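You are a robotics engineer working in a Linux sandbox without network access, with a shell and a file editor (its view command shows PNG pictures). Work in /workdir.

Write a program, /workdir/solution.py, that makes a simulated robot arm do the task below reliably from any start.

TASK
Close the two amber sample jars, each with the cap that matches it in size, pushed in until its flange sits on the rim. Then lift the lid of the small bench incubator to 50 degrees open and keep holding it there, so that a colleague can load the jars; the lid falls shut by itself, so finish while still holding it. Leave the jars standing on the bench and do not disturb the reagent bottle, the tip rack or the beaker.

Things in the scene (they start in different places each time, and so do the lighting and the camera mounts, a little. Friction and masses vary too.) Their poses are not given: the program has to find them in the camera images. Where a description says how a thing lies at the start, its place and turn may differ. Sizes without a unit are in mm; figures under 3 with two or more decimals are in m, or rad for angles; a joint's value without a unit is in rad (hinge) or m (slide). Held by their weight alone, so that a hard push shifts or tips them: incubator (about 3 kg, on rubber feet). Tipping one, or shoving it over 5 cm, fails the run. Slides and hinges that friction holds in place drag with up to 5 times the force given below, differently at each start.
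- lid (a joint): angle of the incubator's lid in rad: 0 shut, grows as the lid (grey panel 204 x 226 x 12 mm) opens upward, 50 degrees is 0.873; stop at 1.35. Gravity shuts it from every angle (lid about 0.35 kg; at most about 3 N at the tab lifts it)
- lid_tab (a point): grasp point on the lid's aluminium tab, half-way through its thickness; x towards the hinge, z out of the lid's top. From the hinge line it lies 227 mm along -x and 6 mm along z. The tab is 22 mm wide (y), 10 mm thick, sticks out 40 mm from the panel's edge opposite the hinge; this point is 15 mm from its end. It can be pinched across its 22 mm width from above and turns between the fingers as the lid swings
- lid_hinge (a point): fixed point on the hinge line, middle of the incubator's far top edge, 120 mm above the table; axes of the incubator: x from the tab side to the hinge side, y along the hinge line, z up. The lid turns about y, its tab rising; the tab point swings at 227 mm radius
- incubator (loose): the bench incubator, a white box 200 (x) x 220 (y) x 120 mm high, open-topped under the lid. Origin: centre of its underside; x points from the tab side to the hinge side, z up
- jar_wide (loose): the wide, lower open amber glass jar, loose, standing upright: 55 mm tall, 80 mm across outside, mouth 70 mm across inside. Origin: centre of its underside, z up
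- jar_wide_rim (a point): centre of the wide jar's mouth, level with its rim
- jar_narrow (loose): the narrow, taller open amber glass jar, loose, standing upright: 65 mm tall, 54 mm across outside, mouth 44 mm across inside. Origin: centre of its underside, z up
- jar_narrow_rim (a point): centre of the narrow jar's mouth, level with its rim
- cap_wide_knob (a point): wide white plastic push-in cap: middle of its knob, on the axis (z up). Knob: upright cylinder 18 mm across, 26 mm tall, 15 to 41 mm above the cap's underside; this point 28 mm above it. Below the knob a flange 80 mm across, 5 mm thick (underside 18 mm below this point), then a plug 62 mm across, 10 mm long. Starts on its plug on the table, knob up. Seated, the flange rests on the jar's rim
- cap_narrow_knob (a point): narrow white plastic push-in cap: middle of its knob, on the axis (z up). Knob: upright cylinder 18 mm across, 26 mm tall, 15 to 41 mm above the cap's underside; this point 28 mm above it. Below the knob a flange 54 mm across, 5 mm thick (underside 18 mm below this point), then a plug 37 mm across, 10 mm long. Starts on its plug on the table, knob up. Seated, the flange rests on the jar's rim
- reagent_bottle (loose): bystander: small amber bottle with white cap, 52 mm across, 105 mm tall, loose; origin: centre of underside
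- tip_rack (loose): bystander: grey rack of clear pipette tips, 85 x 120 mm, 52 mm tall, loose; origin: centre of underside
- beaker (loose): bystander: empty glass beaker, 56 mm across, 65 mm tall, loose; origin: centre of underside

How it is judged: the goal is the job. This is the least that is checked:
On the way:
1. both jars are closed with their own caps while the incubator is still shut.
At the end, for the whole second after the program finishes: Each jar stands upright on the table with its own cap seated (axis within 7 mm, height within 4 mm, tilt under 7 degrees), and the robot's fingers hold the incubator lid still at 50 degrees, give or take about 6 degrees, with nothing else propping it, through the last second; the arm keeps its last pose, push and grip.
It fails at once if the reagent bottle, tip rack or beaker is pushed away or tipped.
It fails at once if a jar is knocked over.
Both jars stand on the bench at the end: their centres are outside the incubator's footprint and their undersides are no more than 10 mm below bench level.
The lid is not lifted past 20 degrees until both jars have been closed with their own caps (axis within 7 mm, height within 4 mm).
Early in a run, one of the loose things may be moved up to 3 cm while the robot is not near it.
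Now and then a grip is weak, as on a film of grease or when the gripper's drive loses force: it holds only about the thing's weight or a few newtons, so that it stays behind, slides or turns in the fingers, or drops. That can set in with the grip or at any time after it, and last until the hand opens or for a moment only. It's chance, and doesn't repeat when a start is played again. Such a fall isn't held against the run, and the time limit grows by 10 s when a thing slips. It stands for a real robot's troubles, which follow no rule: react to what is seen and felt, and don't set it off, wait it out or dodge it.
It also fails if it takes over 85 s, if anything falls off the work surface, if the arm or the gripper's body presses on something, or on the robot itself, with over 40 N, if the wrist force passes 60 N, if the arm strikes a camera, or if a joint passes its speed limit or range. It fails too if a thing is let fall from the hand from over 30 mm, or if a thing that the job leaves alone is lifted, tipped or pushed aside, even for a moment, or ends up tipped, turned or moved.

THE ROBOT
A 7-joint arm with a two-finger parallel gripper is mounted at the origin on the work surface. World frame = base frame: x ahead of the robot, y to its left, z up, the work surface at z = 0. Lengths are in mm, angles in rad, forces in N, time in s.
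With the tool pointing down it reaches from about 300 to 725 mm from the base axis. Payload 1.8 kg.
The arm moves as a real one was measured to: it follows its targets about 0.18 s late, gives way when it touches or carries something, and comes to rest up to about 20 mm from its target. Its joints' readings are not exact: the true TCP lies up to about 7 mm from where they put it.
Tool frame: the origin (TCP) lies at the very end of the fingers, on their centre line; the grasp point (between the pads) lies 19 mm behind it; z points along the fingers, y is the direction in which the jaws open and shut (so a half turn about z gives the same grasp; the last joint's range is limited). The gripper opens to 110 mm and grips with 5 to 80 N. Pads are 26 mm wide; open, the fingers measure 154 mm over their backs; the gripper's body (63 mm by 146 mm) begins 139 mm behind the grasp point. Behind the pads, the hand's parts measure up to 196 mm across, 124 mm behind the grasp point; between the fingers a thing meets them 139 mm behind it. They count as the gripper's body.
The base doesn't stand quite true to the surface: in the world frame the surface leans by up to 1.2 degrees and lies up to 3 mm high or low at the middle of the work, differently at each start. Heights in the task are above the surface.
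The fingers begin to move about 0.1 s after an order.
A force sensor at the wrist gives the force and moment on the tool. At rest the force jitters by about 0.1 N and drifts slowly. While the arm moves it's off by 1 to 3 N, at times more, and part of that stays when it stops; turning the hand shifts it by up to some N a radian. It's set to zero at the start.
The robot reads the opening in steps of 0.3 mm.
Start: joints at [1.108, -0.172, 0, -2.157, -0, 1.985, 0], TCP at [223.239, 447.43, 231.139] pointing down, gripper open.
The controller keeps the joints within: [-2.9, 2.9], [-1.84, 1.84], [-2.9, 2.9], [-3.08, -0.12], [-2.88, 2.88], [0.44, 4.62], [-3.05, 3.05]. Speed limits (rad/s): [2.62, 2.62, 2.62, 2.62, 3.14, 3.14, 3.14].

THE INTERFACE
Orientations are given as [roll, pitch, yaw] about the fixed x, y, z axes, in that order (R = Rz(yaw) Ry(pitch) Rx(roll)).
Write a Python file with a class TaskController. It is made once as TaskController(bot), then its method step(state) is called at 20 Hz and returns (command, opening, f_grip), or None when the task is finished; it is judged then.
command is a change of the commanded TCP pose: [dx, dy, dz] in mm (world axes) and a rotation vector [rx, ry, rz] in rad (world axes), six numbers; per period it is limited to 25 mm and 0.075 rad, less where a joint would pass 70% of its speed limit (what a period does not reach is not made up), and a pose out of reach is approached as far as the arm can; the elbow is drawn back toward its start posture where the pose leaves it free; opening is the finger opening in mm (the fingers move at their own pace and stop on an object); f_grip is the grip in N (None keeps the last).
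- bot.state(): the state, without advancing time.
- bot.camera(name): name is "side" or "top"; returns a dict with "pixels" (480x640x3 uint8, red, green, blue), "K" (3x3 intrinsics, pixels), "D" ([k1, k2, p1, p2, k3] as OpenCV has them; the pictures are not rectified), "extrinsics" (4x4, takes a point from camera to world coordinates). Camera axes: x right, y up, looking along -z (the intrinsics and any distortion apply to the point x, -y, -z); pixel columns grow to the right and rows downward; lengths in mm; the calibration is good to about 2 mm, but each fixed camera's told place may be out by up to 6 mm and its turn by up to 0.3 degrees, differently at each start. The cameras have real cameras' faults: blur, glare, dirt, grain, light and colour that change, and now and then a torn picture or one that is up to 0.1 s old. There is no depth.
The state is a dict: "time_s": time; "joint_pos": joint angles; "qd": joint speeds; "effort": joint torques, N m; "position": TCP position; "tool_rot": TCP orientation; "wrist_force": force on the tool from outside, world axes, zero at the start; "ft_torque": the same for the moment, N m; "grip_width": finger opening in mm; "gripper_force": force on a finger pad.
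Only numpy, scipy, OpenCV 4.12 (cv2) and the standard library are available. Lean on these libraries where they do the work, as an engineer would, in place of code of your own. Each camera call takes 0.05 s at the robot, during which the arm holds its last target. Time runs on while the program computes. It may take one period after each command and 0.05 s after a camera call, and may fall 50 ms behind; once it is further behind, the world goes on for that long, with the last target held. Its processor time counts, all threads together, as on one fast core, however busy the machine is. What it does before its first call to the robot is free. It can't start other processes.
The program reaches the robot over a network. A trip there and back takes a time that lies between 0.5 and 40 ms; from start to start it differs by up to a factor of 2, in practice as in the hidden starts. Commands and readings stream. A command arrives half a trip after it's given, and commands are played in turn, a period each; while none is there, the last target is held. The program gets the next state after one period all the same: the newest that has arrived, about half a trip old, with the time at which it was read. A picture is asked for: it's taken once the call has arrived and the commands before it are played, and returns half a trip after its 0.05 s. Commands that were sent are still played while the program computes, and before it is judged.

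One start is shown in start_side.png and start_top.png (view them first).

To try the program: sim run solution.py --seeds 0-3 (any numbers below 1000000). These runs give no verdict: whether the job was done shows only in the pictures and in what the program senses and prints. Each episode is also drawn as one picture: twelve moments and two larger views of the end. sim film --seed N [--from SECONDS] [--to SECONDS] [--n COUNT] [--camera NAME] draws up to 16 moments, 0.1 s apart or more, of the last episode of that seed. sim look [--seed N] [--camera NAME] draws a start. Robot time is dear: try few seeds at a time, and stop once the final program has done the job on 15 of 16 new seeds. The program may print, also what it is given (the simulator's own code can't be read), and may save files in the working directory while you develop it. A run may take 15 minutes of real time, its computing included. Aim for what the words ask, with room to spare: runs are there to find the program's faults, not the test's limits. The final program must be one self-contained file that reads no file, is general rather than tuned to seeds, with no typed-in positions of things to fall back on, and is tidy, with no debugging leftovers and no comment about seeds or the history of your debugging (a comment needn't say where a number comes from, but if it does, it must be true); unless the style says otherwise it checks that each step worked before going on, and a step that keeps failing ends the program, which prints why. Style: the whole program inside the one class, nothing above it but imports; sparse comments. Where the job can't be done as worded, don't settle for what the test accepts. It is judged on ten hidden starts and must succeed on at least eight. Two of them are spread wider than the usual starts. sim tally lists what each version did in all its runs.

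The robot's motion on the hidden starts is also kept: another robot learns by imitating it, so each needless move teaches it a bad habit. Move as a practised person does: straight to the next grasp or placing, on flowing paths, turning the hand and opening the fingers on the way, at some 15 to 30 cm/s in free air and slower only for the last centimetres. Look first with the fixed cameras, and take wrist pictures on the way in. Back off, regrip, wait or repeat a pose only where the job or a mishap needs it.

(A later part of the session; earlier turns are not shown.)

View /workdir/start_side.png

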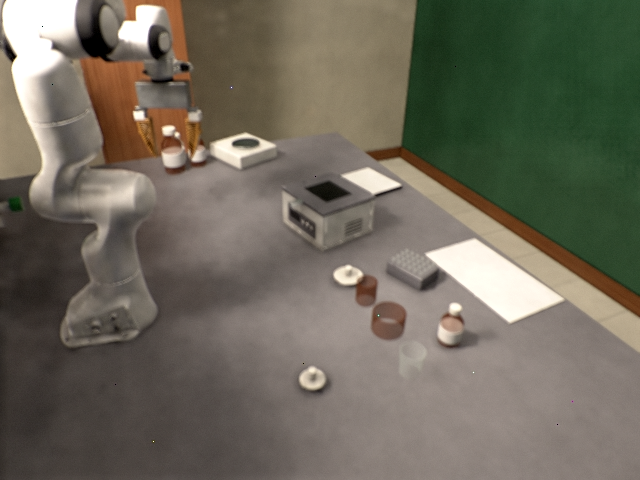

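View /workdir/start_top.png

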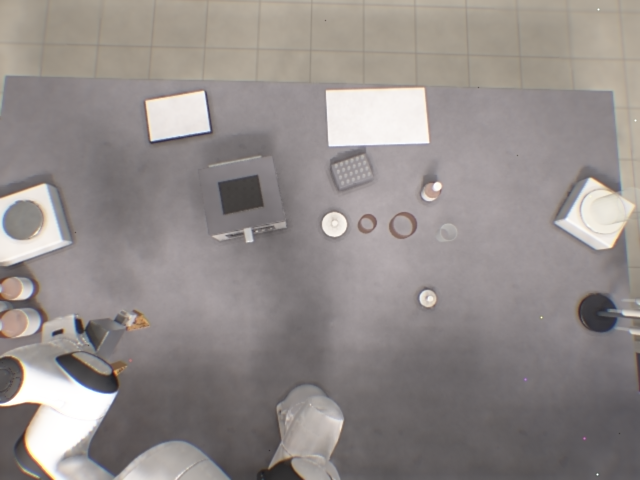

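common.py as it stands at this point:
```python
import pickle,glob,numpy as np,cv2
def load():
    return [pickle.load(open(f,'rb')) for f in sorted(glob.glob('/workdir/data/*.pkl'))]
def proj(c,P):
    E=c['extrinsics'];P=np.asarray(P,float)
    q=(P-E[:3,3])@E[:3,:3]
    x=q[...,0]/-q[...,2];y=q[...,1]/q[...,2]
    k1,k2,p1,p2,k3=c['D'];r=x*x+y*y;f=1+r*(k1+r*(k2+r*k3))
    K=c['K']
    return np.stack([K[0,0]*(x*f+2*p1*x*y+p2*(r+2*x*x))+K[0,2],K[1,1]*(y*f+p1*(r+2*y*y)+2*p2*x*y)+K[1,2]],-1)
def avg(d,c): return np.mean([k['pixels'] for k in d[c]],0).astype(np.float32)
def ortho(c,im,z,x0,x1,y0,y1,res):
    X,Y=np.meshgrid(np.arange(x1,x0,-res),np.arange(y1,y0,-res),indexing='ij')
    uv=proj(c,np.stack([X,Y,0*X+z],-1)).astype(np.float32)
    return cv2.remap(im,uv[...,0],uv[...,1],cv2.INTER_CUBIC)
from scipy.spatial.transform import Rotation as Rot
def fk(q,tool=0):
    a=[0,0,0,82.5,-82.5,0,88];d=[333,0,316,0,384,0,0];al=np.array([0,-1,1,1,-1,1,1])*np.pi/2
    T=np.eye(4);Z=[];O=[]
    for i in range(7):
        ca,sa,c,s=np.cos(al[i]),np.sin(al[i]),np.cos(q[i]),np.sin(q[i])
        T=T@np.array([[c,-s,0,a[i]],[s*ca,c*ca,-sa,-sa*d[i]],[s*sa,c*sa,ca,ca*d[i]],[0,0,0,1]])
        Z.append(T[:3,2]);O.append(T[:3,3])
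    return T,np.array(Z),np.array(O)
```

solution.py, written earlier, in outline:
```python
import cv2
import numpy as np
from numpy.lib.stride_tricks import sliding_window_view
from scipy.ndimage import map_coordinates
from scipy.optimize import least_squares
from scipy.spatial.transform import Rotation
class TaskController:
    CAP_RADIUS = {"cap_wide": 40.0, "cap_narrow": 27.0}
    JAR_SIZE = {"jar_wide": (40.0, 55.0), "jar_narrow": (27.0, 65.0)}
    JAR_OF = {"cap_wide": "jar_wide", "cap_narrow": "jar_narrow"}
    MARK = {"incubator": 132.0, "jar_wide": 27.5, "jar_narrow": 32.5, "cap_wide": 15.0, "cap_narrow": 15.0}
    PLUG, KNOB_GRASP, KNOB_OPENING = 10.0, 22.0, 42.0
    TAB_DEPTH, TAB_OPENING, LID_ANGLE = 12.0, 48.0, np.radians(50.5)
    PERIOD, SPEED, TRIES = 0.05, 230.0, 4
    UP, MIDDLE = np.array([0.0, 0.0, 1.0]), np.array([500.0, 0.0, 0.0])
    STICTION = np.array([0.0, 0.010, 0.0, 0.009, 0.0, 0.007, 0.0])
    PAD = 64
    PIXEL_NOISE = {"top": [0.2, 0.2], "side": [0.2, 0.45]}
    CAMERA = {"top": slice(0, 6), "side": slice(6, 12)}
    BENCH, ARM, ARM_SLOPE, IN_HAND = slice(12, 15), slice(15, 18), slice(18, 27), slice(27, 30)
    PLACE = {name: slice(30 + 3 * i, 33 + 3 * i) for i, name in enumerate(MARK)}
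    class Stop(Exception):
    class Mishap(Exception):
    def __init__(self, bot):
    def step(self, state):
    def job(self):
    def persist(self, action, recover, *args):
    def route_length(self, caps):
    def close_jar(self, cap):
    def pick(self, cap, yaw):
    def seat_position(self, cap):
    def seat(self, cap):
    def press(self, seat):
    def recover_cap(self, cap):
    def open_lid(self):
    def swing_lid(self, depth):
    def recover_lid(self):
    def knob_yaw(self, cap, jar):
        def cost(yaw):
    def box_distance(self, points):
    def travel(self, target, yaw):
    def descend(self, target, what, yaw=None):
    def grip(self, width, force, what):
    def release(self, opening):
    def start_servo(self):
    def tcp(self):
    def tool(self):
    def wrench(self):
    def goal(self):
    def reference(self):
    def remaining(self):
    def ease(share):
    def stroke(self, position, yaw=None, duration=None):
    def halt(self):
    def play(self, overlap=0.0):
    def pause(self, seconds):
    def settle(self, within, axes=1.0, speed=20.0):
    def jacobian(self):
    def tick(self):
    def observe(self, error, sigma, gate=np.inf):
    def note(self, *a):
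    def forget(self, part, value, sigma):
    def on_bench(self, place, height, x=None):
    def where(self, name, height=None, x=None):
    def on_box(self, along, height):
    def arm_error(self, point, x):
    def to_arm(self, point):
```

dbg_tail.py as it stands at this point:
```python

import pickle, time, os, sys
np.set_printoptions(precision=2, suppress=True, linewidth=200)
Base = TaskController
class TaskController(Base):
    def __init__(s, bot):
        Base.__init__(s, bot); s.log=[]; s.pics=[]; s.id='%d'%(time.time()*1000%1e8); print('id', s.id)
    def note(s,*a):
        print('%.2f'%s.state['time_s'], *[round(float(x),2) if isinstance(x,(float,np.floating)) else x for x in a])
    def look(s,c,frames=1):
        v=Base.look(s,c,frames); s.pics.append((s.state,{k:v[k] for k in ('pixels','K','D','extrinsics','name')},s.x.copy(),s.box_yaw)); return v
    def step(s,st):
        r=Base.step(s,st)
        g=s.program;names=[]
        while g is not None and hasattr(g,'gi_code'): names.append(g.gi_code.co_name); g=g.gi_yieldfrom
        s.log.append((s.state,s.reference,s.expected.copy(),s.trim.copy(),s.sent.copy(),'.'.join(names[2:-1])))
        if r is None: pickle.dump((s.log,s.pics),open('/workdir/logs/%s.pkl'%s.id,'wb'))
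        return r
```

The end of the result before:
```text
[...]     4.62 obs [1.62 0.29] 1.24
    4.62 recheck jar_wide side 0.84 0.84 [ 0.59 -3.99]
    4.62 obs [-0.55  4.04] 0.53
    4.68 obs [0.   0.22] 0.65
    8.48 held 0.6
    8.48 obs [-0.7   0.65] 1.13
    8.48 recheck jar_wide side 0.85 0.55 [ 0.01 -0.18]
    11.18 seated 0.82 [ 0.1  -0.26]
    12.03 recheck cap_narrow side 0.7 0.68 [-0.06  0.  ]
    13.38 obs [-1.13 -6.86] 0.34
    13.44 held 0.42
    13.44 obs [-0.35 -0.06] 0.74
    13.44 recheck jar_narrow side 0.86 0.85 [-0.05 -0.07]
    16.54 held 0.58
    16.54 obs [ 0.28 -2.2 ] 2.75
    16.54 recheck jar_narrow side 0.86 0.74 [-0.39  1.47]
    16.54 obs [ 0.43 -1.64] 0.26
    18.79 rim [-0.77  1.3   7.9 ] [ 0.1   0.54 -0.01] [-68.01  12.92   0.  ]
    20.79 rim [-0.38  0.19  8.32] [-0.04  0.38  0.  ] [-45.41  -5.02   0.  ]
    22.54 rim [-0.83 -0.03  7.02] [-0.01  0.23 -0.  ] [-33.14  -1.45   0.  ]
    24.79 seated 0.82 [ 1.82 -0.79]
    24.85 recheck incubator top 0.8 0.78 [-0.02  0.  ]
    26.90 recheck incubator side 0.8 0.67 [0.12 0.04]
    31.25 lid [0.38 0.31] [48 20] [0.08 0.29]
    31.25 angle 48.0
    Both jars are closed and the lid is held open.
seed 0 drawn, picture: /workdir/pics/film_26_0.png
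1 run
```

View /workdir/pics/film_26_0.png

```bash
cd /workdir; cat > show.py <<'E'
from common import *
import sys
from solution import TaskController as T
np.set_printoptions(precision=1,suppress=True,linewidth=220)
L,P=pickle.load(open('logs/%s.pkl'%sys.argv[1],'rb'))
if len(sys.argv)>2:
  a,b,k=float(sys.argv[2]),float(sys.argv[3]),int(sys.argv[4])
  for s,ref,ex,trim,sent,n in [l for l in L if a<=l[0]['time_s']<=b][::k]:
    print('%.2f'%s['time_s'],n,s['position'],'e',s['position']-ex,'trim',trim,'F',s['wrist_force'],(s['ft_torque']*100).round(),'w %.1f %.0f'%(s['grip_width'],s['gripper_force']))
ims=[]
for s,v,x,yaw in P[2:]:
    u,w=proj(v,s['position']+[0,0,-20]).astype(int)
    im=cv2.getRectSubPix(v['pixels'],(80,90),(float(u),float(w)));im=cv2.resize(im,None,fx=4,fy=4,interpolation=cv2.INTER_CUBIC)
    cv2.putText(im,'%.1f'%s['time_s'],(3,20),0,.7,(255,255,0),2)
    if v['name']=='side': ims.append(im)
while len(ims)%5: ims.append(ims[0]*0)
cv2.imwrite('z.png',np.vstack([np.hstack(ims[i:i+5]) for i in range(0,len(ims),5)])[...,::-1])
E
python3 show.py 19827552 2.5 33 3
```

View /workdir/z.png

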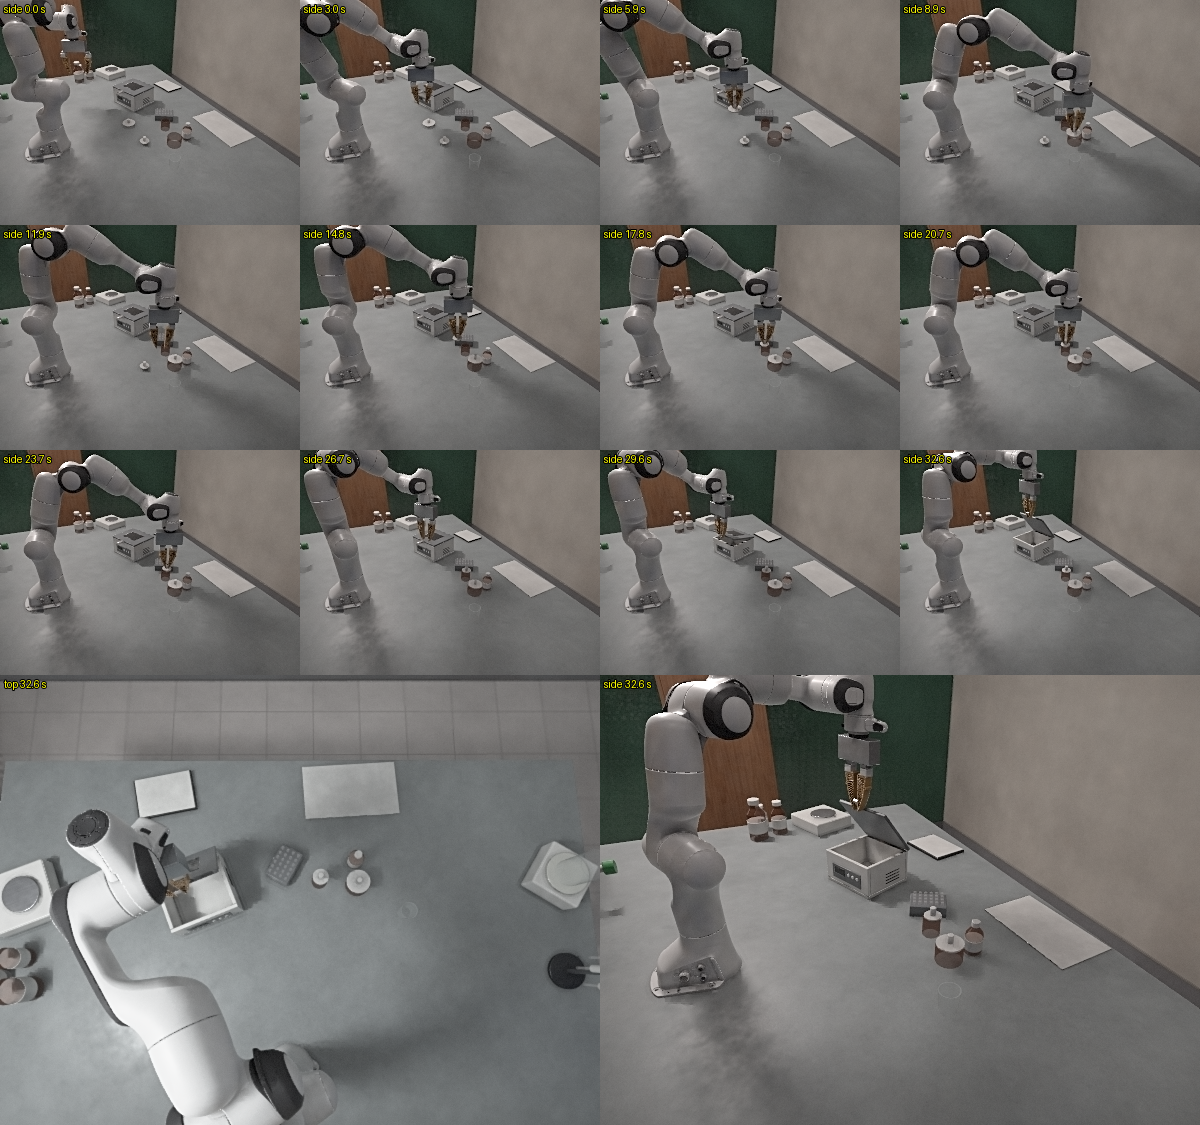

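```text
2.52 close_jar.pick.travel.play [360.1 165.2 161.2] e [-5.   2.7  1.1] trim [-0.7 -1.9  0.4] F [-1.6 -0.4 -0. ] [-2. -6. -0.] w 42.1 0
2.67 close_jar.pick.travel.play [375.2 129.7 150.5] e [-7.6  2.3 -1. ] trim [ 0.7 -1.3  0.8] F [ 0.4  0.1 -0.8] [-7. -4.  1.] w 42.1 0
2.83 close_jar.pick.travel.play [387.9  99.7 141.7] e [-10.2   2.7  -2.3] trim [ 3.1 -0.4  1.9] F [-0.8  0.3 -0.4] [-12.   1.   1.] w 42.1 0
3.02 close_jar.pick.descend.play [409.4  69.1 139.3] e [-5.2  4.7  3.2] trim [4.7 0.2 2.2] F [-0.1 -1.7  1.9] [-11.  -6.  -0.] w 42.1 0
3.17 close_jar.pick.descend.play [421.1  53.  137.4] e [0.3 1.1 5.2] trim [4.6 0.5 1. ] F [ 0.1 -0.5 -0. ] [-9. -5.  1.] w 42.1 0
3.33 close_jar.pick.descend.play [425.9  44.5 126.6] e [1.1 0.6 6.5] trim [3.8 1.  0.1] F [ 1.2 -1.3  0.8] [-6. -4.  1.] w 42.1 0
3.48 close_jar.pick.descend [425.1  41.8 102.2] e [-1.2  0.7  5.6] trim [3.8 1.1 0. ] F [-0.2  0.2 -0.2] [-5.  1.  1.] w 42.1 0
3.62 close_jar.pick.descend [422.6  42.4  71.4] e [-4.   1.9  3.5] trim [4.8 0.6 0. ] F [-1.2 -0.4 -1.8] [-3.  3.  1.] w 42.1 0
3.77 close_jar.pick.descend [420.5  42.2  42.8] e [-6.2  1.9 -0.8] trim [ 6.6 -0.1  0. ] F [-0.1 -0.5 -0.3] [-2.  2. -1.] w 42.1 0
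3.92 close_jar.pick.descend [420.1  40.3  24.6] e [-6.6 -0.  -6.1] trim [ 8.8 -0.3  0.2] F [-0.8  0.6 -1.5] [ 0.  1. -0.] w 42.1 0
4.08 close_jar.pick.descend.play [424.2  39.8  20.9] e [-2.5 -0.4 -3.7] trim [10.4 -0.1  0.8] F [-0.2 -0.3  0.8] [ 0.  7. -0.] w 42.1 0
4.22 close_jar.pick.grip [433.6  40.   25. ] e [8.4 0.  2. ] trim [ 9.7 -0.1  0.9] F [ 1.1 -0.6  0.8] [ -3. -16.  -1.] w 42.1 0
4.38 close_jar.pick.grip [432.7  40.9  24.6] e [10.5  1.3  1.6] trim [ 9.7 -0.1  0.9] F [-0.6  0.5 -0.4] [-1.  2. -0.] w 33.0 0
4.53 close_jar.pick.grip [431.9  41.2  24.2] e [10.4  1.7  1.3] trim [ 9.7 -0.1  0.9] F [-0.   0.4  0.4] [ 3. -4.  1.] w 15.1 25
4.78 close_jar.travel.play [431.8  40.9  24.2] e [10.5  1.4  0.9] trim [ 6.3 -0.6  0.5] F [-0.2  0.2  0.2] [ 5. -6. -1.] w 15.1 25
4.93 close_jar.travel.play [430.5  40.9  24.5] e [ 9.3  1.4 -3.9] trim [ 3.  -1.   0.6] F [ 0.3  0.7 -1.2] [-1. -2.  1.] w 15.1 25
5.08 close_jar.travel.play [425.7  41.8  31.4] e [  4.5   2.3 -14.7] trim [ 0.9 -1.6  0.8] F [-0.1 -0.  -3.4] [-2. -3. -0.] w 15.1 25
5.23 close_jar.travel.play [423.   43.8  55.9] e [  1.8   4.3 -18.3] trim [ 0.3 -2.8  1. ] F [-0.5 -1.2 -2.8] [-3.  9.  0.] w 15.1 25
5.38 close_jar.travel.play [428.7  44.8  95.9] e [ 6.6  6.6 -9.8] trim [-1.5 -4.6  1. ] F [-0.5  1.3 -0.9] [ 4. -4. -0.] w 15.1 25
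5.53 close_jar.travel.play [434.1  38.7 132.7] e [6.7 8.3 0.3] trim [-4.  -6.9  0.8] F [0.  0.8 1.6] [6. 3. 0.] w 15.1 25
5.68 close_jar.travel.play [440.1  22.3 152.6] e [1.8 8.1 5.6] trim [-5.5 -9.3 -0.9] F [0.1 1.9 2.4] [4. 7. 1.] w 15.1 25
5.83 close_jar.travel.play [446.6  -3.3 153.7] e [-7.8  6.4  2.9] trim [-5.4 -9.6 -2.5] F [-0.6 -0.2 -1. ] [ 3. 19.  0.] w 15.1 25
5.98 close_jar.travel.play [461.3 -37.4 152. ] e [-13.3   2.4   0.6] trim [-3.2 -8.3 -2.9] F [0.5 1.  0.2] [ 1. 15. -1.] w 15.1 25
6.13 close_jar.travel.play [484.5 -74.4 151.2] e [-13.2  -0.5  -0.2] trim [-0.1 -6.2 -2.9] F [-1.8 -0.1 -0.6] [-5. 11. -0.] w 15.1 25
6.28 close_jar.travel.play [ 512.  -109.5  150.1] e [-9.6  0.  -1. ] trim [ 2.4 -4.5 -2.7] F [-1.9 -0.4 -0. ] [-4.  3. -0.] w 15.1 25
6.43 close_jar.travel.play [ 536.2 -143.   147.8] e [-8.7  1.2 -3. ] trim [ 4.3 -3.3 -1.9] F [-1.3 -0.2 -1.8] [-4.  6. -1.] w 15.1 25
6.58 close_jar.travel.play [ 558.6 -174.   146.7] e [-7.4  1.3 -3.9] trim [ 5.9 -2.2 -0.7] F [-1.4 -1.3 -1.3] [-5.  1. -1.] w 15.1 25
6.73 close_jar.settle.play [ 577.9 -201.6  146.6] e [-5.2 -0.9 -3.8] trim [ 7.3 -1.3  0.6] F [-0.5 -1.2 -0.5] [-10.  -0.   1.] w 15.1 25
6.88 close_jar.settle.play [ 593.2 -221.1  145.7] e [-1.9 -2.7 -2.2] trim [ 8.4 -0.7  1.6] F [ 0.8 -0.6  1.4] [-10.   2.  -0.] w 15.1 25
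7.03 close_jar.settle.play [ 604.  -231.   137.9] e [ 3.  -3.5  2.7] trim [7.9 0.2 1. ] F [ 2.1 -1.8  1.8] [-17. -25.  -1.] w 15.1 25
7.18 close_jar.settle.play [ 601.3 -230.4  113.9] e [-1.2 -0.6 -1.3] trim [7.9 0.7 0.9] F [-0.7  0.7  0.3] [-3. -0.  0.] w 15.1 25
7.33 close_jar.settle [ 600.1 -228.3   89. ] e [-2.8  2.  -9.7] trim [8.7 0.3 1.1] F [ 0.4 -0.2 -1.9] [ 0. -4. -1.] w 15.1 25
7.48 close_jar.settle [ 599.7 -226.5   77.5] e [ -3.3   3.9 -15.2] trim [ 9.8 -0.9  3. ] F [-0.1  0.3 -1.5] [-8. -4.  0.] w 15.1 25
7.63 close_jar.settle [ 604.4 -227.4   81. ] e [  1.5   3.1 -10.5] trim [10.1 -2.1  6.7] F [-0.7  0.4 -1.1] [-1. -0. -0.] w 15.1 25
7.78 close_jar.settle [ 611.4 -229.5   87. ] e [ 8.5  0.9 -4.2] trim [ 8.1 -2.6  8.7] F [ 0.2  0.8 -1.1] [-2. -1. -0.] w 15.1 25
7.93 close_jar.settle [ 615.8 -230.6   93.4] e [12.8 -0.1  2.4] trim [ 4.2 -2.6  8.6] F [-0.4  1.2 -0.2] [-3.  4. -0.] w 15.1 25
8.08 close_jar.settle [ 615.6 -230.6   96.3] e [12.6 -0.2  5.2] trim [-0.1 -2.6  7.1] F [-0.1  0.6 -0.4] [-2.  4.  1.] w 15.1 25
8.23 close_jar.settle [ 613.3 -231.3   95.6] e [10.3 -0.8  4.5] trim [-3.8 -2.4  5.5] F [-0.2  0.1 -0. ] [-7.  2.  1.] w 15.1 25
8.38 close_jar.settle [ 608.2 -231.    93.2] e [ 5.2 -0.6  2.2] trim [-6.2 -2.1  4.5] F [-0.6 -0.2 -0.2] [-6.  4. -0.] w 15.1 25
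8.58 close_jar.seat.play [ 602.2 -229.7   91.5] e [-0.7  0.7  0.5] trim [-6.3 -2.3  4.3] F [-0.4  0.2 -1.3] [-6.  3. -1.] w 15.1 25
8.73 close_jar.seat.play [ 599.4 -228.6   90.3] e [-3.4  1.9  0.9] trim [-5.5 -2.7  4. ] F [0.6 0.3 0.5] [-6. -2. -1.] w 15.1 25
8.88 close_jar.seat.settle.play [ 595.2 -227.2   82.1] e [-7.1  3.1 -3. ] trim [-3.6 -3.6  4.1] F [-0.4  0.2 -1.2] [-8. -2.  0.] w 15.1 25
9.03 close_jar.seat.settle [ 592.9 -226.7   77.2] e [-9.   3.5 -4.4] trim [-0.7 -4.8  5. ] F [-0.3 -0.6  0.8] [-11.  -2.   0.] w 15.1 25
9.18 close_jar.seat.settle [ 595.2 -227.    79. ] e [-6.6  3.2 -1.6] trim [ 1.7 -5.9  5.7] F [-0.2  0.  -0.4] [-8. -2.  1.] w 15.1 25
9.33 close_jar.seat.settle [ 596.4 -227.    79.9] e [-5.3  3.2 -0.6] trim [ 3.6 -7.   6. ] F [-0.1  0.2 -0.9] [-7.  1.  0.] w 15.1 25
9.48 close_jar.seat.settle [ 598.1 -227.7   81.2] e [-3.7  2.5  0.8] trim [ 5.  -7.9  5.9] F [-0.4  0.  -0.6] [-7.  2. -1.] w 15.1 25
9.63 close_jar.seat.settle [ 600.  -228.9   82. ] e [-1.8  1.3  1.6] trim [ 5.8 -8.5  5.4] F [ 0.2 -0.1 -0.5] [-7.  1. -0.] w 15.1 25
9.78 close_jar.seat.press [ 601.4 -229.9   81.7] e [-0.4  0.3  1.3] trim [ 6.1 -8.7  5.2] F [-0.3 -0.  -0.7] [-8.  3. -0.] w 15.1 25
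9.93 close_jar.seat.press [ 602.1 -230.5   80.7] e [ 0.4 -0.2  0.8] trim [ 6.  -8.7  5.2] F [-0.6  0.2 -0.5] [-8.  4.  1.] w 15.1 25
10.08 close_jar.seat.press [ 601.9 -230.6   78. ] e [ 0.2 -0.3  1.2] trim [ 5.9 -8.5  5.2] F [-0.1  0.7 -0.3] [-7.  1.  0.] w 15.1 25
10.23 close_jar.seat.press [ 600.1 -230.4   71.5] e [-1.6 -0.2 -0.4] trim [ 6.2 -8.5  5.2] F [-1.   0.7 -0.3] [-13.  -5.  -0.] w 15.1 25
10.38 close_jar.seat.press.pause [ 600.4 -230.9   67.3] e [-1.4 -0.7  0. ] trim [ 6.4 -8.4  5.2] F [-0.6  0.2  2.3] [-12.   3.   0.] w 15.1 25
10.53 close_jar.release [ 600.8 -231.    67.1] e [-1.  -0.8  2.1] trim [ 6.4 -8.4  5.2] F [-0.9  0.5  3.5] [-8. 19. -0.] w 15.1 25
10.68 close_jar.play [ 600.6 -230.6   66.1] e [-1.1 -0.4  1.5] trim [ 6.7 -8.3  4.8] F [0.1 0.  1. ] [-7.  0. -0.] w 35.5 0
10.83 close_jar.play [ 600.5 -230.3   64.4] e [-1.3 -0.1 -2.5] trim [ 7.1 -8.3  5. ] F [-1.9  0.2 -1.6] [ 0. 22.  1.] w 41.8 0
10.98 close_jar.play [ 610.2 -233.1   77.8] e [ 8.4 -2.9 -2.9] trim [ 5.5 -7.7  5.1] F [ 0.2 -0.5 -1.2] [-9. -1. -0.] w 42.1 0
11.18 close_jar.pick.travel.play [ 617.1 -234.6  113.7] e [15.3 -4.4 -1.4] trim [ 1.1 -6.3  5.1] F [-0.9  0.8 -1.5] [-8. -2. -0.] w 42.1 0
11.33 close_jar.pick.travel.play [ 615.3 -234.3  140.1] e [14.2 -4.4  7.4] trim [-3.8 -4.9  4.8] F [-0.7 -0.3  1.3] [-7. -2. -0.] w 42.1 0
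11.48 close_jar.pick.travel.play [ 606.2 -231.9  151. ] e [13.  -5.3  7.9] trim [-7.4 -3.6  1.8] F [ 0.5 -0.2 -0.1] [-12.  -6.   1.] w 42.1 0
11.63 close_jar.pick.travel.play [ 584.  -223.5  149.3] e [10.5 -5.4  5.4] trim [-7.7 -3.3 -0.5] F [ 0.4 -1.2  2.4] [-11.  -3.   0.] w 42.1 0
11.78 close_jar.pick.travel.play [ 554.5 -211.3  141.2] e [ 9.9 -5.4  0.2] trim [-7.6 -3.  -0.8] F [ 0.7 -1.8  0.5] [-13.  -7.   1.] w 42.1 0
11.93 close_jar.pick.travel.play [ 520.8 -196.4  133.7] e [ 8.6 -4.4 -3.3] trim [-7.6 -2.6  0.3] F [ 2.1 -1.6 -0.1] [-9. -4. -0.] w 42.1 0
12.13 close_jar.pick.descend.play [ 477.4 -176.5  130. ] e [ 2.5 -0.5 -2. ] trim [-7.8 -2.6  1.4] F [-0.7  0.3 -0.9] [-3. 12.  1.] w 42.1 0
12.28 close_jar.pick.descend.play [ 456.9 -167.1  128.1] e [-2.3  2.3  3.8] trim [-7.6 -3.1  0.9] F [-0.6  0.9  1. ] [-4.  6.  0.] w 42.1 0
12.43 close_jar.pick.descend [ 444.6 -162.1  110.3] e [-6.7  3.9  6.1] trim [-5.6 -4.4 -0.2] F [-1.2  0.9  1.7] [-5.  4. -0.] w 42.1 0
12.58 close_jar.pick.descend [ 436.2 -159.9   78.8] e [-13.3   5.3   2.4] trim [-1.7 -6.  -0.5] F [-1.   1.2 -0.4] [-3. 10. -0.] w 42.1 0
12.73 close_jar.pick.descend [ 434.5 -160.8   48. ] e [-14.6   4.2  -1.4] trim [ 3.1 -7.6 -0.6] F [-1.1 -0.5 -0.1] [-5.  7.  1.] w 42.1 0
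12.88 close_jar.pick.descend [ 439.  -163.4   28.8] e [-10.    1.6  -4. ] trim [ 6.9 -8.4 -0.5] F [-1.4  0.7 -0.9] [-4.  9.  1.] w 42.1 0
13.03 close_jar.pick.grip [ 447.2 -166.5   22.4] e [-1.8 -1.6 -2.6] trim [ 8.2 -8.4 -0.3] F [ 0.4 -0.4  0.1] [-7. -5.  0.] w 42.1 0
13.18 close_jar.pick.grip [ 453.  -168.3   20.9] e [ 4.  -3.3 -1.1] trim [ 8.2 -8.4 -0.3] F [-0.3  0.4  0.4] [-1.  8.  0.] w 33.0 0
13.33 close_jar.pick.grip [ 454.6 -168.6   20.8] e [ 5.7 -3.6 -0.4] trim [ 8.2 -8.4 -0.3] F [-0.2 -0.1 -0.4] [-6. -3. -0.] w 15.1 25
13.54 close_jar.travel.play [ 454.7 -168.6   20.8] e [ 5.7 -3.6 -0.5] trim [ 6.4 -7.2 -0.2] F [-0.5  0.  -0.4] [-6.  0. -0.] w 15.1 25
13.69 close_jar.travel.play [ 455.3 -168.5   21.7] e [ 6.4 -3.5 -4.7] trim [ 4.4 -6.   0.1] F [-0.4  0.4 -1.2] [-4.  5.  0.] w 15.1 25
13.84 close_jar.travel.play [ 457.1 -168.1   31.2] e [  8.1  -3.1 -13. ] trim [ 1.8 -4.9  0.3] F [-0.9 -0.4 -1.5] [-7. -0. -0.] w 15.1 25
13.99 close_jar.travel.play [ 456.5 -166.3   56.7] e [  7.5  -1.4 -15.8] trim [-0.7 -4.3  0.4] F [-1.9  0.5  0.3] [-3.  5.  1.] w 15.1 25
14.14 close_jar.travel.play [ 459.6 -165.9   95.9] e [ 8.6 -1.7 -8.4] trim [-3.7 -3.9  0.7] F [-0.2  1.1 -0.5] [-9.  4.  0.] w 15.1 25
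14.29 close_jar.travel.play [ 466.  -162.9  132.9] e [ 3.3 -3.4  1.8] trim [-5.4 -2.9  1.1] F [-0.3  0.2  2.3] [-12.  13.  -0.] w 15.1 25
14.44 close_jar.travel.play [ 478.6 -154.4  151. ] e [-7.5 -3.9  5. ] trim [-4.9 -1.9 -0.6] F [-1.1  0.2 -1. ] [-11.  18.   0.] w 15.1 25
14.59 close_jar.travel.play [ 501.1 -139.6  155.2] e [-16.2  -1.3   5.2] trim [-4.2 -2.6 -2.8] F [-0.8  0.4  0.1] [-7. 21.  1.] w 15.1 25
14.74 close_jar.travel.play [ 534.2 -122.6  152.8] e [-17.1   2.5   1.8] trim [-3.2 -4.9 -4. ] F [-0.8 -0.2 -0.3] [-1. 10.  1.] w 15.1 25
14.89 close_jar.settle.play [ 568.  -109.6  147.9] e [-13.7   3.5  -3.2] trim [-2.1 -7.5 -3.5] F [-0.4 -0.6 -1.5] [ 3. -1.  1.] w 15.1 25
15.04 close_jar.settle.play [ 595.6 -103.3  142.1] e [-7.5  1.5 -3.8] trim [-0.9 -9.1 -1.7] F [-0.6  0.4  0.2] [ 0. -1. -0.] w 15.1 25
15.19 close_jar.settle.play [ 608.9 -101.9  128. ] e [-3.2 -0.7 -2.2] trim [ 0.2 -9.1 -1. ] F [2.4 0.7 1.6] [ -4. -15.  -0.] w 15.1 25
15.34 close_jar.settle [ 606.5 -101.5  104.1] e [-7.8 -1.1 -8.1] trim [ 2.5 -8.7 -0.7] F [-0.9 -0.4 -2. ] [-13.   1.   0.] w 15.1 25
15.49 close_jar.settle [ 606.3 -101.3   88.9] e [ -8.4  -1.1 -14.1] trim [ 5.4 -8.2  0.4] F [-0.9  0.  -1.5] [-9.  3. -0.] w 15.1 25
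15.64 close_jar.settle [ 611.2 -101.8   90.4] e [ -3.6  -1.6 -10.5] trim [ 7.3 -7.8  3.6] F [ 0.4 -0.4 -0.4] [-8.  4. -0.] w 15.1 25
15.79 close_jar.settle [ 617.3 -101.7   95.6] e [ 2.5 -1.6 -4.9] trim [ 7.1 -7.2  5.7] F [ 0.5  0.4 -0.5] [-8.  1. -1.] w 15.1 25
15.94 close_jar.settle [ 622.3 -101.4  100.1] e [ 7.5 -1.2 -0.3] trim [ 5.1 -6.8  6.3] F [ 0.1  0.5 -0.4] [-7.  1. -1.] w 15.1 25
16.09 close_jar.settle [ 624.1 -101.1  102.7] e [ 9.3 -1.   2.4] trim [ 2.1 -6.5  5.8] F [ 0.   0.4 -0.1] [-6.  5. -1.] w 15.1 25
16.24 close_jar.settle [ 623.9 -101.4  102.8] e [ 9.1 -1.2  2.5] trim [-0.9 -6.1  4.9] F [-0.1  0.1 -0.3] [-7.  6.  1.] w 15.1 25
16.39 close_jar.settle [ 623.4 -101.8  102.6] e [ 8.6 -1.7  2.2] trim [-3.8 -5.6  4.1] F [-0.5 -0.3 -0.1] [-7.  3. -0.] w 15.1 25
16.64 close_jar.seat.play [ 618.8 -101.5  100.6] e [ 4.  -1.3  0.3] trim [-5.7 -5.1  3.8] F [-0.3  0.4 -0.4] [-6.  6.  0.] w 15.1 25
16.79 close_jar.seat.play [ 616.5 -101.3  100.3] e [ 2.  -0.6  0.6] trim [-6.5 -4.8  3.7] F [ 0.   0.3 -0.5] [-6. -0. -0.] w 15.1 25
16.94 close_jar.seat.settle.play [ 612.8 -102.2   98.7] e [-0.2  0.4  2. ] trim [-6.7 -4.7  3.4] F [ 0.1 -0.3 -0.5] [-6. -1. -1.] w 15.1 25
17.09 close_jar.seat.settle [ 607.4 -104.4   94.9] e [-4.   0.6  1.5] trim [-5.7 -4.8  2.8] F [ 0.2 -0.2  0.4] [-9. -0.  1.] w 15.1 25
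17.24 close_jar.seat.settle [ 603.8 -105.7   91.1] e [-7.   0.2 -0.9] trim [-3.7 -5.   2.8] F [-0.4 -0.3 -0.5] [-8.  1.  0.] w 15.1 25
17.39 close_jar.seat.settle [ 603.8 -105.9   90.8] e [-6.8  0.3 -0.9] trim [-1.4 -5.   3.1] F [ 0.1 -0.2 -0.6] [-9. -2.  1.] w 15.1 25
17.54 close_jar.seat.settle [ 604.2 -105.6   90.9] e [-6.4  0.6 -0.7] trim [ 0.7 -5.2  3.4] F [-0.1 -0.1 -0.7] [-8. -3. -0.] w 15.1 25
17.69 close_jar.seat.settle [ 604.4 -105.3   90.9] e [-6.2  0.9 -0.7] trim [ 2.8 -5.5  3.6] F [-0.4 -0.  -0.7] [-9. -1.  1.] w 15.1 25
17.84 close_jar.seat.settle [ 604.5 -105.2   90.9] e [-6.1  1.  -0.7] trim [ 4.8 -5.8  3.9] F [-0.4  0.2 -0.6] [-7. -2.  0.] w 15.1 25
17.99 close_jar.seat.settle [ 604.9 -105.3   91.3] e [-5.6  0.9 -0.3] trim [ 6.8 -6.1  4. ] F [-0.5  0.4 -0.5] [-6. -0.  1.] w 15.1 25
18.14 close_jar.seat.settle [ 606.7 -105.8   92.3] e [-3.9  0.5  0.7] trim [ 8.3 -6.3  3.9] F [-0.7  0.1 -0.2] [-6. -0.  0.] w 15.1 25
18.29 close_jar.seat.press [ 608.8 -106.2   92.7] e [-1.8  0.   1.1] trim [ 9.1 -6.4  3.9] F [ 0.2 -0.1 -0.2] [-6. -1. -0.] w 15.1 25
18.44 close_jar.seat.press [ 610.7 -106.4   92. ] e [ 0.1 -0.2  1.6] trim [ 9.3 -6.3  3.9] F [-0.6  0.3  0.1] [-7.  0.  1.] w 15.1 25
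18.59 close_jar.seat.press [ 612.  -106.6   88.8] e [ 1.4 -0.4  2.2] trim [ 8.9 -6.2  3.9] F [-1.   0.5  0.4] [-6.  2.  1.] w 15.1 25
18.74 close_jar.seat.press.pause [ 613.4 -106.3   85.7] e [ 2.8 -0.1  4.2] trim [ 8.9 -6.2  3.9] F [-1.3  0.8  7.8] [16. 41. -2.] w 15.1 25
18.89 close_jar.seat.play [ 613.7 -106.    85.7] e [3.1 0.2 6. ] trim [ 7.9 -6.3  2.3] F [-1.   0.6  7. ] [ 1. 45. -1.] w 15.1 25
19.04 close_jar.seat.play [ 615.1 -106.4   87. ] e [ 3.3 -0.3  3.6] trim [ 7.1 -6.2  1.4] F [-0.7 -0.1 -0.8] [-7.  4.  0.] w 15.1 25
19.19 close_jar.seat.play [ 621.4 -108.    92.7] e [ 8.1 -1.9  4.2] trim [ 5.3 -5.8  1.2] F [-0.8  0.4  0.4] [-5. -1. -1.] w 15.1 25
19.34 close_jar.seat.settle.play [ 623.3 -108.8   94.6] e [ 9.5 -2.3  4.2] trim [ 2.3 -5.1  0.1] F [-0.5 -0.1 -0.9] [-5.  9.  0.] w 15.1 25
19.49 close_jar.seat.settle [ 620.2 -108.4   91.9] e [ 6.2 -1.7  0.6] trim [-0.1 -4.5 -0.4] F [ 0.   0.1 -0.5] [-5.  3. -1.] w 15.1 25
19.64 close_jar.seat.settle [ 618.5 -108.1   90.4] e [ 4.4 -1.2 -1.1] trim [-1.8 -4.  -0.2] F [-0.1  0.7 -0.2] [-5.  3.  0.] w 15.1 25
19.79 close_jar.seat.settle [ 617.5 -107.7   89.4] e [ 3.4 -0.8 -2.2] trim [-3.  -3.7  0.4] F [-0.3  0.3 -0.3] [-5.  1. -1.] w 15.1 25
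19.94 close_jar.seat.settle [ 616.7 -107.4   88.7] e [ 2.6 -0.5 -2.9] trim [-3.9 -3.5  1.3] F [-0.2  0.1 -0.3] [-5.  2. -1.] w 15.1 25
20.09 close_jar.seat.settle [ 615.9 -107.2   88.8] e [ 1.8 -0.4 -2.8] trim [-4.6 -3.4  2.2] F [ 0.2  0.2 -0.4] [-5.  0.  0.] w 15.1 25
20.24 close_jar.seat.press [ 614.9 -107.1   89.6] e [ 0.8 -0.3 -2. ] trim [-5.  -3.3  2.8] F [-0.3  0.1 -0.4] [-6.  0.  0.] w 15.1 25
20.39 close_jar.seat.press [ 613.8 -106.9   90.6] e [-0.3 -0.1 -0.8] trim [-5.  -3.2  2.8] F [-0.1  0.1 -0. ] [-6.  2. -0.] w 15.1 25
20.54 close_jar.seat.press [ 611.4 -106.5   88.9] e [-2.7  0.3 -0.4] trim [-4.5 -3.3  2.8] F [0.3 0.2 0.7] [-6. -6.  0.] w 15.1 25
20.69 close_jar.seat.press.pause [ 609.5 -105.8   86.1] e [-4.6  1.   1.2] trim [-4.  -3.3  2.8] F [0.3 0.1 5. ] [-14.   2.  -1.] w 15.1 25
20.84 close_jar.seat.play [ 609.7 -105.8   85.9] e [-4.4  1.1  4.2] trim [-3.  -3.6  2.1] F [-0.8  0.5  8.4] [ 6. 40. -1.] w 15.1 25
20.99 close_jar.seat.play [ 609.8 -105.9   86.3] e [-3.4  0.7  3.5] trim [-1.9 -3.8  1. ] F [-0.6 -0.   2.9] [-8. 23. -0.] w 15.1 25
21.14 close_jar.seat.play [ 609.5 -106.2   87. ] e [-1.8 -0.1 -0.8] trim [-1.2 -3.8  1.1] F [-0.   0.4 -0.1] [-6. -3. -1.] w 15.1 25
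21.29 close_jar.seat.settle.play [ 609.9 -106.    87.3] e [-3.3  0.1 -2.7] trim [-0.7 -3.8  1.5] F [ 0.1  0.5 -0.3] [-5. -1. -1.] w 15.1 25
21.44 close_jar.seat.settle [ 610.2 -105.6   87.5] e [-5.9  0.7 -3.6] trim [ 0.4 -3.9  2.4] F [-0.4  0.5 -0.2] [-4.  3. -0.] w 15.1 25
21.59 close_jar.seat.settle [ 611.7 -105.5   88.8] e [-5.5  0.9 -2.7] trim [ 2.2 -4.2  3.4] F [-0.2  0.5 -0.7] [-4.  1.  1.] w 15.1 25
21.74 close_jar.seat.settle [ 613.8 -105.9   90.2] e [-3.7  0.5 -1.3] trim [ 3.6 -4.4  4. ] F [-0.1  0.5 -0.4] [-3.  4. -1.] w 15.1 25
21.89 close_jar.seat.settle [ 616.2 -106.3   91.1] e [-1.4  0.1 -0.5] trim [ 4.3 -4.5  4.2] F [-0.1 -0.2 -0.2] [-6.  3.  2.] w 15.1 25
22.04 close_jar.seat.press [ 617.9 -106.7   91.2] e [ 0.3 -0.2 -0.3] trim [ 4.3 -4.4  4.2] F [-0.3  0.3 -0.1] [-5.  4. -1.] w 15.1 25
22.19 close_jar.seat.press [ 618.6 -106.7   90.5] e [ 1.  -0.3  0.1] trim [ 4.  -4.3  4.2] F [ 0.   0.4 -0.2] [-5.  2. -1.] w 15.1 25
22.34 close_jar.seat.press [ 617.1 -106.4   86.3] e [-0.5  0.1 -0.2] trim [ 4.  -4.3  4.2] F [-0.5  1.1  3.2] [12.  1.  1.] w 15.1 25
22.49 close_jar.seat.press.pause [ 617.3 -106.    85.7] e [-0.2  0.4  4.2] trim [ 4.  -4.3  4.2] F [-0.9  0.5  7.1] [-11.  29.  -2.] w 15.1 25
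22.64 close_jar.seat.play [ 617.3 -106.1   85.7] e [-0.2  0.3  6. ] trim [ 4.1 -4.4  2.7] F [-0.6  0.6  7.3] [-4. 20. -1.] w 15.1 25
22.79 close_jar.seat.play [ 618.6 -106.4   86.9] e [ 1.1 -0.1  3.5] trim [ 3.9 -4.4  1.7] F [-0.2  0.4 -1. ] [-1.  8.  0.] w 15.1 25
22.94 close_jar.seat.play [ 622.4 -107.1   92.6] e [ 4.5 -1.   4.1] trim [ 2.9 -4.2  1.2] F [-0.6  0.9  0.2] [-4.  3.  2.] w 15.1 25
23.09 close_jar.seat.settle.play [ 625.6 -107.6   96.7] e [ 6.3 -1.5  6.3] trim [ 1.3 -3.7 -0.2] F [-0.1  0.   0.1] [-6. -0.  0.] w 15.1 25
23.24 close_jar.seat.settle [ 625.5 -107.3   96.2] e [ 5.  -1.1  4.9] trim [-0.2 -3.3 -1.8] F [-0.4  0.2  0.1] [-5.  2.  1.] w 15.1 25
23.39 close_jar.seat.settle [ 623.6 -106.6   93.8] e [ 2.7 -0.4  2.2] trim [-1.4 -3.1 -2.9] F [-0.2  0.4 -0.3] [-4.  4. -0.] w 15.1 25
23.54 close_jar.seat.press [ 621.4 -106.2   91.6] e [0.4 0.1 0. ] trim [-1.8 -3.1 -3. ] F [ 0.2  0.5 -0.5] [-5.  2. -0.] w 15.1 25
23.69 close_jar.seat.press [ 620.  -106.    90.4] e [-1.   0.2 -0.7] trim [-1.6 -3.2 -3. ] F [-0.9 -0.1  0.2] [-5. -1.  0.] w 15.1 25
23.84 close_jar.seat.press [ 615.6 -105.3   85.6] e [-5.4  0.9 -2.4] trim [-0.4 -3.4 -3. ] F [0.7 0.3 0.8] [-2. -0. -1.] w 15.1 25
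23.99 close_jar.seat.press.pause [ 612.4 -104.5   76.4] e [-8.6  1.7 -6.7] trim [ 1.3 -3.7 -3. ] F [-3.7  0.7 14.6] [ 19. 123.   1.] w 15.1 25
24.14 close_jar.release [ 614.2 -105.1   76.7] e [-6.8  1.2 -2.3] trim [ 1.3 -3.7 -3. ] F [-0.7  0.5  3.1] [-1. 18.  0.] w 15.1 25
24.29 close_jar.play [ 615.7 -105.4   76.6] e [-5.3  0.8 -1.3] trim [ 1.8 -3.8 -2.9] F [ 0.2 -0.   0.6] [-5. -0. -0.] w 24.2 0
24.44 close_jar.play [ 615.7 -105.4   74.9] e [-5.3  0.9 -3.5] trim [ 3.7 -4.1 -2. ] F [-1.5 -0.2  2.4] [-3. 15. -0.] w 41.3 1
24.59 close_jar.play [ 622.8 -106.6   82.4] e [ 1.8 -0.3 -5.2] trim [ 4.  -4.2 -1.7] F [-0.1  0.5  0.4] [-3.  3.  0.] w 42.1 0
24.85 open_lid.travel.play [ 632.7 -108.6  119.3] e [11.7 -2.3 -7.6] trim [ 1.4 -3.7 -1.6] F [ 0.9  0.2 -0.3] [-6.  1. -0.] w 42.1 0
25.00 open_lid.travel.play [ 633.  -108.7  138.8] e [12.  -2.5  1.7] trim [-2.6 -2.8 -1.6] F [-0.7 -0.5  0.2] [-6. -0.  0.] w 45.6 0
25.15 open_lid.travel.play [ 629.  -108.   150.6] e [ 8.1 -1.8  0.9] trim [-5.7 -2.2 -1.6] F [-0.7 -0.5  0.7] [-5.  6.  1.] w 47.9 0
25.30 open_lid.travel.play [ 624.2 -106.1  156.3] e [ 4.5 -2.8 -0.6] trim [-7.5 -1.7 -2. ] F [-0.5 -0.7  0.7] [-9.  6.  0.] w 47.9 0
25.45 open_lid.travel.play [617.4 -98.3 156.4] e [ 2.7 -5.3 -2.8] trim [-7.9 -1.6 -1.6] F [-0.2 -0.6 -0.3] [-15.   0.   0.] w 47.9 0
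25.60 open_lid.travel.play [608.2 -81.2 155.7] e [ 2.4 -6.6 -4.8] trim [-7.7 -1.6 -0.3] F [ 1.2 -1.9 -1.2] [-14.  -5.  -0.] w 47.9 0
25.75 open_lid.travel.play [595.5 -54.7 157.1] e [ 2.2 -6.4 -4.7] trim [-7.5 -1.5  1.2] F [-0.9  0.   1.9] [-12.  -6.   0.] w 47.9 0
25.90 open_lid.travel.play [579.5 -20.4 160.8] e [ 1.9 -4.6 -2.4] trim [-7.4 -1.4  2.2] F [ 0.4 -0.1 -0.9] [-9. -7. -0.] w 47.9 0
26.05 open_lid.travel.play [561.1  18.5 165. ] e [ 1.4 -2.9  0.2] trim [-7.3 -1.4  2.3] F [-1.  -1.9  0. ] [-6. -8. -1.] w 47.9 0
26.20 open_lid.travel.play [541.   59.2 168.1] e [ 0.3 -2.1  1.6] trim [-7.2 -1.3  1.9] F [-0.4 -1.1 -1.9] [-2. -7. -0.] w 47.9 0
26.35 open_lid.travel.play [520.1  99.4 169.9] e [-1.2 -2.3  1.6] trim [-6.8 -1.1  1.3] F [ 0.7 -1.6  0. ] [ 2. -6.  0.] w 47.9 0
26.50 open_lid.travel.play [499.9 137.8 170.9] e [-2.7 -2.8  1. ] trim [-5.9 -0.6  0.9] F [0.4 0.7 0.5] [ 7. -3. -1.] w 47.9 0
26.65 open_lid.travel.play [481.9 173.3 171.8] e [-3.8 -2.7  0.4] trim [-4.6  0.   0.7] F [0.2 1.7 0.6] [10. -3. -1.] w 47.9 0
26.80 open_lid.travel.play [466.9 203.4 172.7] e [-4.4 -2.5 -0.1] trim [-3.1  0.7  0.6] F [-1.2  0.2  0.5] [12. -2. -1.] w 47.9 0
27.00 open_lid.descend.play [453.3 231.8 173.4] e [-4.6 -2.2 -0.3] trim [-1.6  1.4  0.7] F [-1.1  0.1  0.8] [18.  2. -1.] w 47.9 0
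27.15 open_lid.descend [449.4 242.1 170.6] e [-3.4 -2.4  1.1] trim [-0.3  2.   0.6] F [ 1.  -0.5  1.3] [ 9. -8. -2.] w 47.9 0
27.30 open_lid.descend [445.4 247.4 156.1] e [-4.9 -2.2  1.5] trim [1.2 2.7 0.6] F [ 1.  -0.4 -0.7] [ 5. -1. -0.] w 47.9 0
27.45 open_lid.descend [443.2 250.2 134.7] e [-6.6 -0.6 -1.9] trim [3.2 3.1 0.5] F [0.7 0.  0.7] [ 6. -3. -1.] w 47.9 0
27.60 open_lid.descend [442.8 251.1 117.8] e [-6.9  0.  -7.9] trim [5.5 3.2 0.8] F [ 0.3  0.2 -0.4] [ 3. -4. -1.] w 47.9 0
27.75 open_lid.descend [444.5 251.4 111.1] e [-5.2  0.3 -9. ] trim [7.4 3.1 1.9] F [ 0.4 -0.5 -0.4] [-0. -7. -1.] w 47.9 0
27.90 open_lid.descend [449.1 253.3 113.4] e [-0.5  2.1 -4.8] trim [8.2 2.7 3.7] F [ 1.6 -1.  -0.3] [ 3. -8. -0.] w 47.9 0
28.05 open_lid.descend [454.2 255.4 117.8] e [ 4.6  4.3 -0. ] trim [7.2 1.5 4.2] F [ 0.9 -0.1  0.8] [ 1. -6. -0.] w 47.9 0
28.20 open_lid.descend [455.8 255.4 119. ] e [6.2 4.2 1.2] trim [5.2 0.  3.8] F [ 0.3 -0.2 -0.5] [-1. -1.  0.] w 47.9 0
28.35 open_lid.descend [456.  254.6 118.8] e [6.4 3.5 1.1] trim [ 3.1 -1.2  3.4] F [ 0.6 -0.2  0.1] [-2. -4. -1.] w 47.9 0
28.50 open_lid.descend [455.9 254.  118.4] e [6.2 2.9 0.7] trim [ 1.  -2.2  3.1] F [ 0.6 -0.4 -0. ] [-1. -5. -1.] w 47.9 0
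28.65 open_lid.grip [455.4 253.8 118. ] e [5.8 2.6 0.3] trim [ 1.  -2.2  3.1] F [ 1.1 -0.2  0.1] [-1. -5. -1.] w 47.9 0
28.80 open_lid.grip [455.3 252.6 117.8] e [5.7 1.4 0.1] trim [ 1.  -2.2  3.1] F [ 2.9 -1.  -1.2] [-38. -87.  -2.] w 19.9 20
28.95 open_lid.swing_lid [455.4 252.5 117.8] e [5.7 1.4 0. ] trim [ 1.  -2.2  3.1] F [ 2.   0.5 -0.8] [ 20. -47.  -2.] w 19.9 20
29.10 open_lid.swing_lid [455.5 252.6 117.9] e [ 2.1  0.5 -1.1] trim [ 1.  -2.2  3.3] F [ 0.9  0.1 -2.3] [  5. -12.   0.] w 19.9 20
29.25 open_lid.swing_lid [455.7 252.6 121.5] e [ 0.5 -0.  -5.2] trim [ 0.9 -2.2  3.7] F [-1.1 -1.  -3.3] [-16.  45.  -1.] w 19.9 20
29.40 open_lid.swing_lid [456.5 252.6 134. ] e [-0.6 -0.7 -8.3] trim [ 0.3 -2.3  3.9] F [-2.1 -1.2 -2.8] [-22.  56.  -1.] w 19.9 20
29.55 open_lid.swing_lid [459.5 253.4 155.8] e [-1.6 -1.6 -8.8] trim [ 0.2 -2.2  4.1] F [-0.4  0.3 -4.8] [-24.  46.   0.] w 19.9 20
29.70 open_lid.swing_lid [466.7 255.8 184.2] e [-2.1 -2.3 -6.8] trim [ 0.2 -2.2  4.1] F [ 1.3 -1.  -5.1] [-33.  20.   3.] w 19.9 22
29.85 open_lid.swing_lid [476.4 259.3 210.3] e [-3.8 -3.4 -7.9] trim [ 0.4 -2.1  4.1] F [ 2.8  0.6 -6.3] [-22. -29.   7.] w 19.9 26
30.00 open_lid.swing_lid [487.2 263.4 232. ] e [ -7.2  -5.1 -10.9] trim [ 1.2 -1.8  3.5] F [ 2.2 -0.5 -7.4] [-35. -19.   8.] w 19.9 28
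30.15 open_lid.swing_lid [499.1 268.  250.6] e [-10.   -6.6 -12.3] trim [ 1.5 -1.7  3.4] F [-0.1 -1.7 -4.9] [-61.  36.   9.] w 19.9 29
30.30 open_lid.swing_lid [509.5 271.9 263.9] e [-12.2  -7.8 -13.1] trim [ 1.8 -1.6  3.6] F [ 0.7 -2.1 -4.9] [-87.  89.   9.] w 19.9 30
30.45 open_lid.swing_lid [516.5 274.6 271.7] e [-13.2  -8.4 -13.2] trim [ 2.4 -1.3  4.1] F [-1.3 -2.7 -4.2] [-106.  126.   12.] w 19.9 31
30.60 open_lid.swing_lid [519.2 275.7 274.5] e [-13.1  -8.4 -12.9] trim [ 5.2 -0.2  6.5] F [-1.8 -3.2 -3.5] [-116.  145.   12.] w 19.9 31
30.75 open_lid.swing_lid [520.2 276.  275.5] e [-12.7  -8.3 -12.4] trim [ 9.7  1.7 10.4] F [-2.7 -2.7 -4.1] [-116.  145.   12.] w 19.9 31
30.90 open_lid.swing_lid [523.  277.1 278.3] e [-10.1  -7.3  -9.8] trim [13.8  3.3 13.9] F [-2.  -3.2 -4.2] [-115.  138.   12.] w 19.9 32
31.05 open_lid.swing_lid [527.1 278.7 282.1] e [-6.  -5.7 -6. ] trim [16.6  4.5 16.3] F [-1.8 -3.  -4.4] [-117.  142.   12.] w 19.9 32
```

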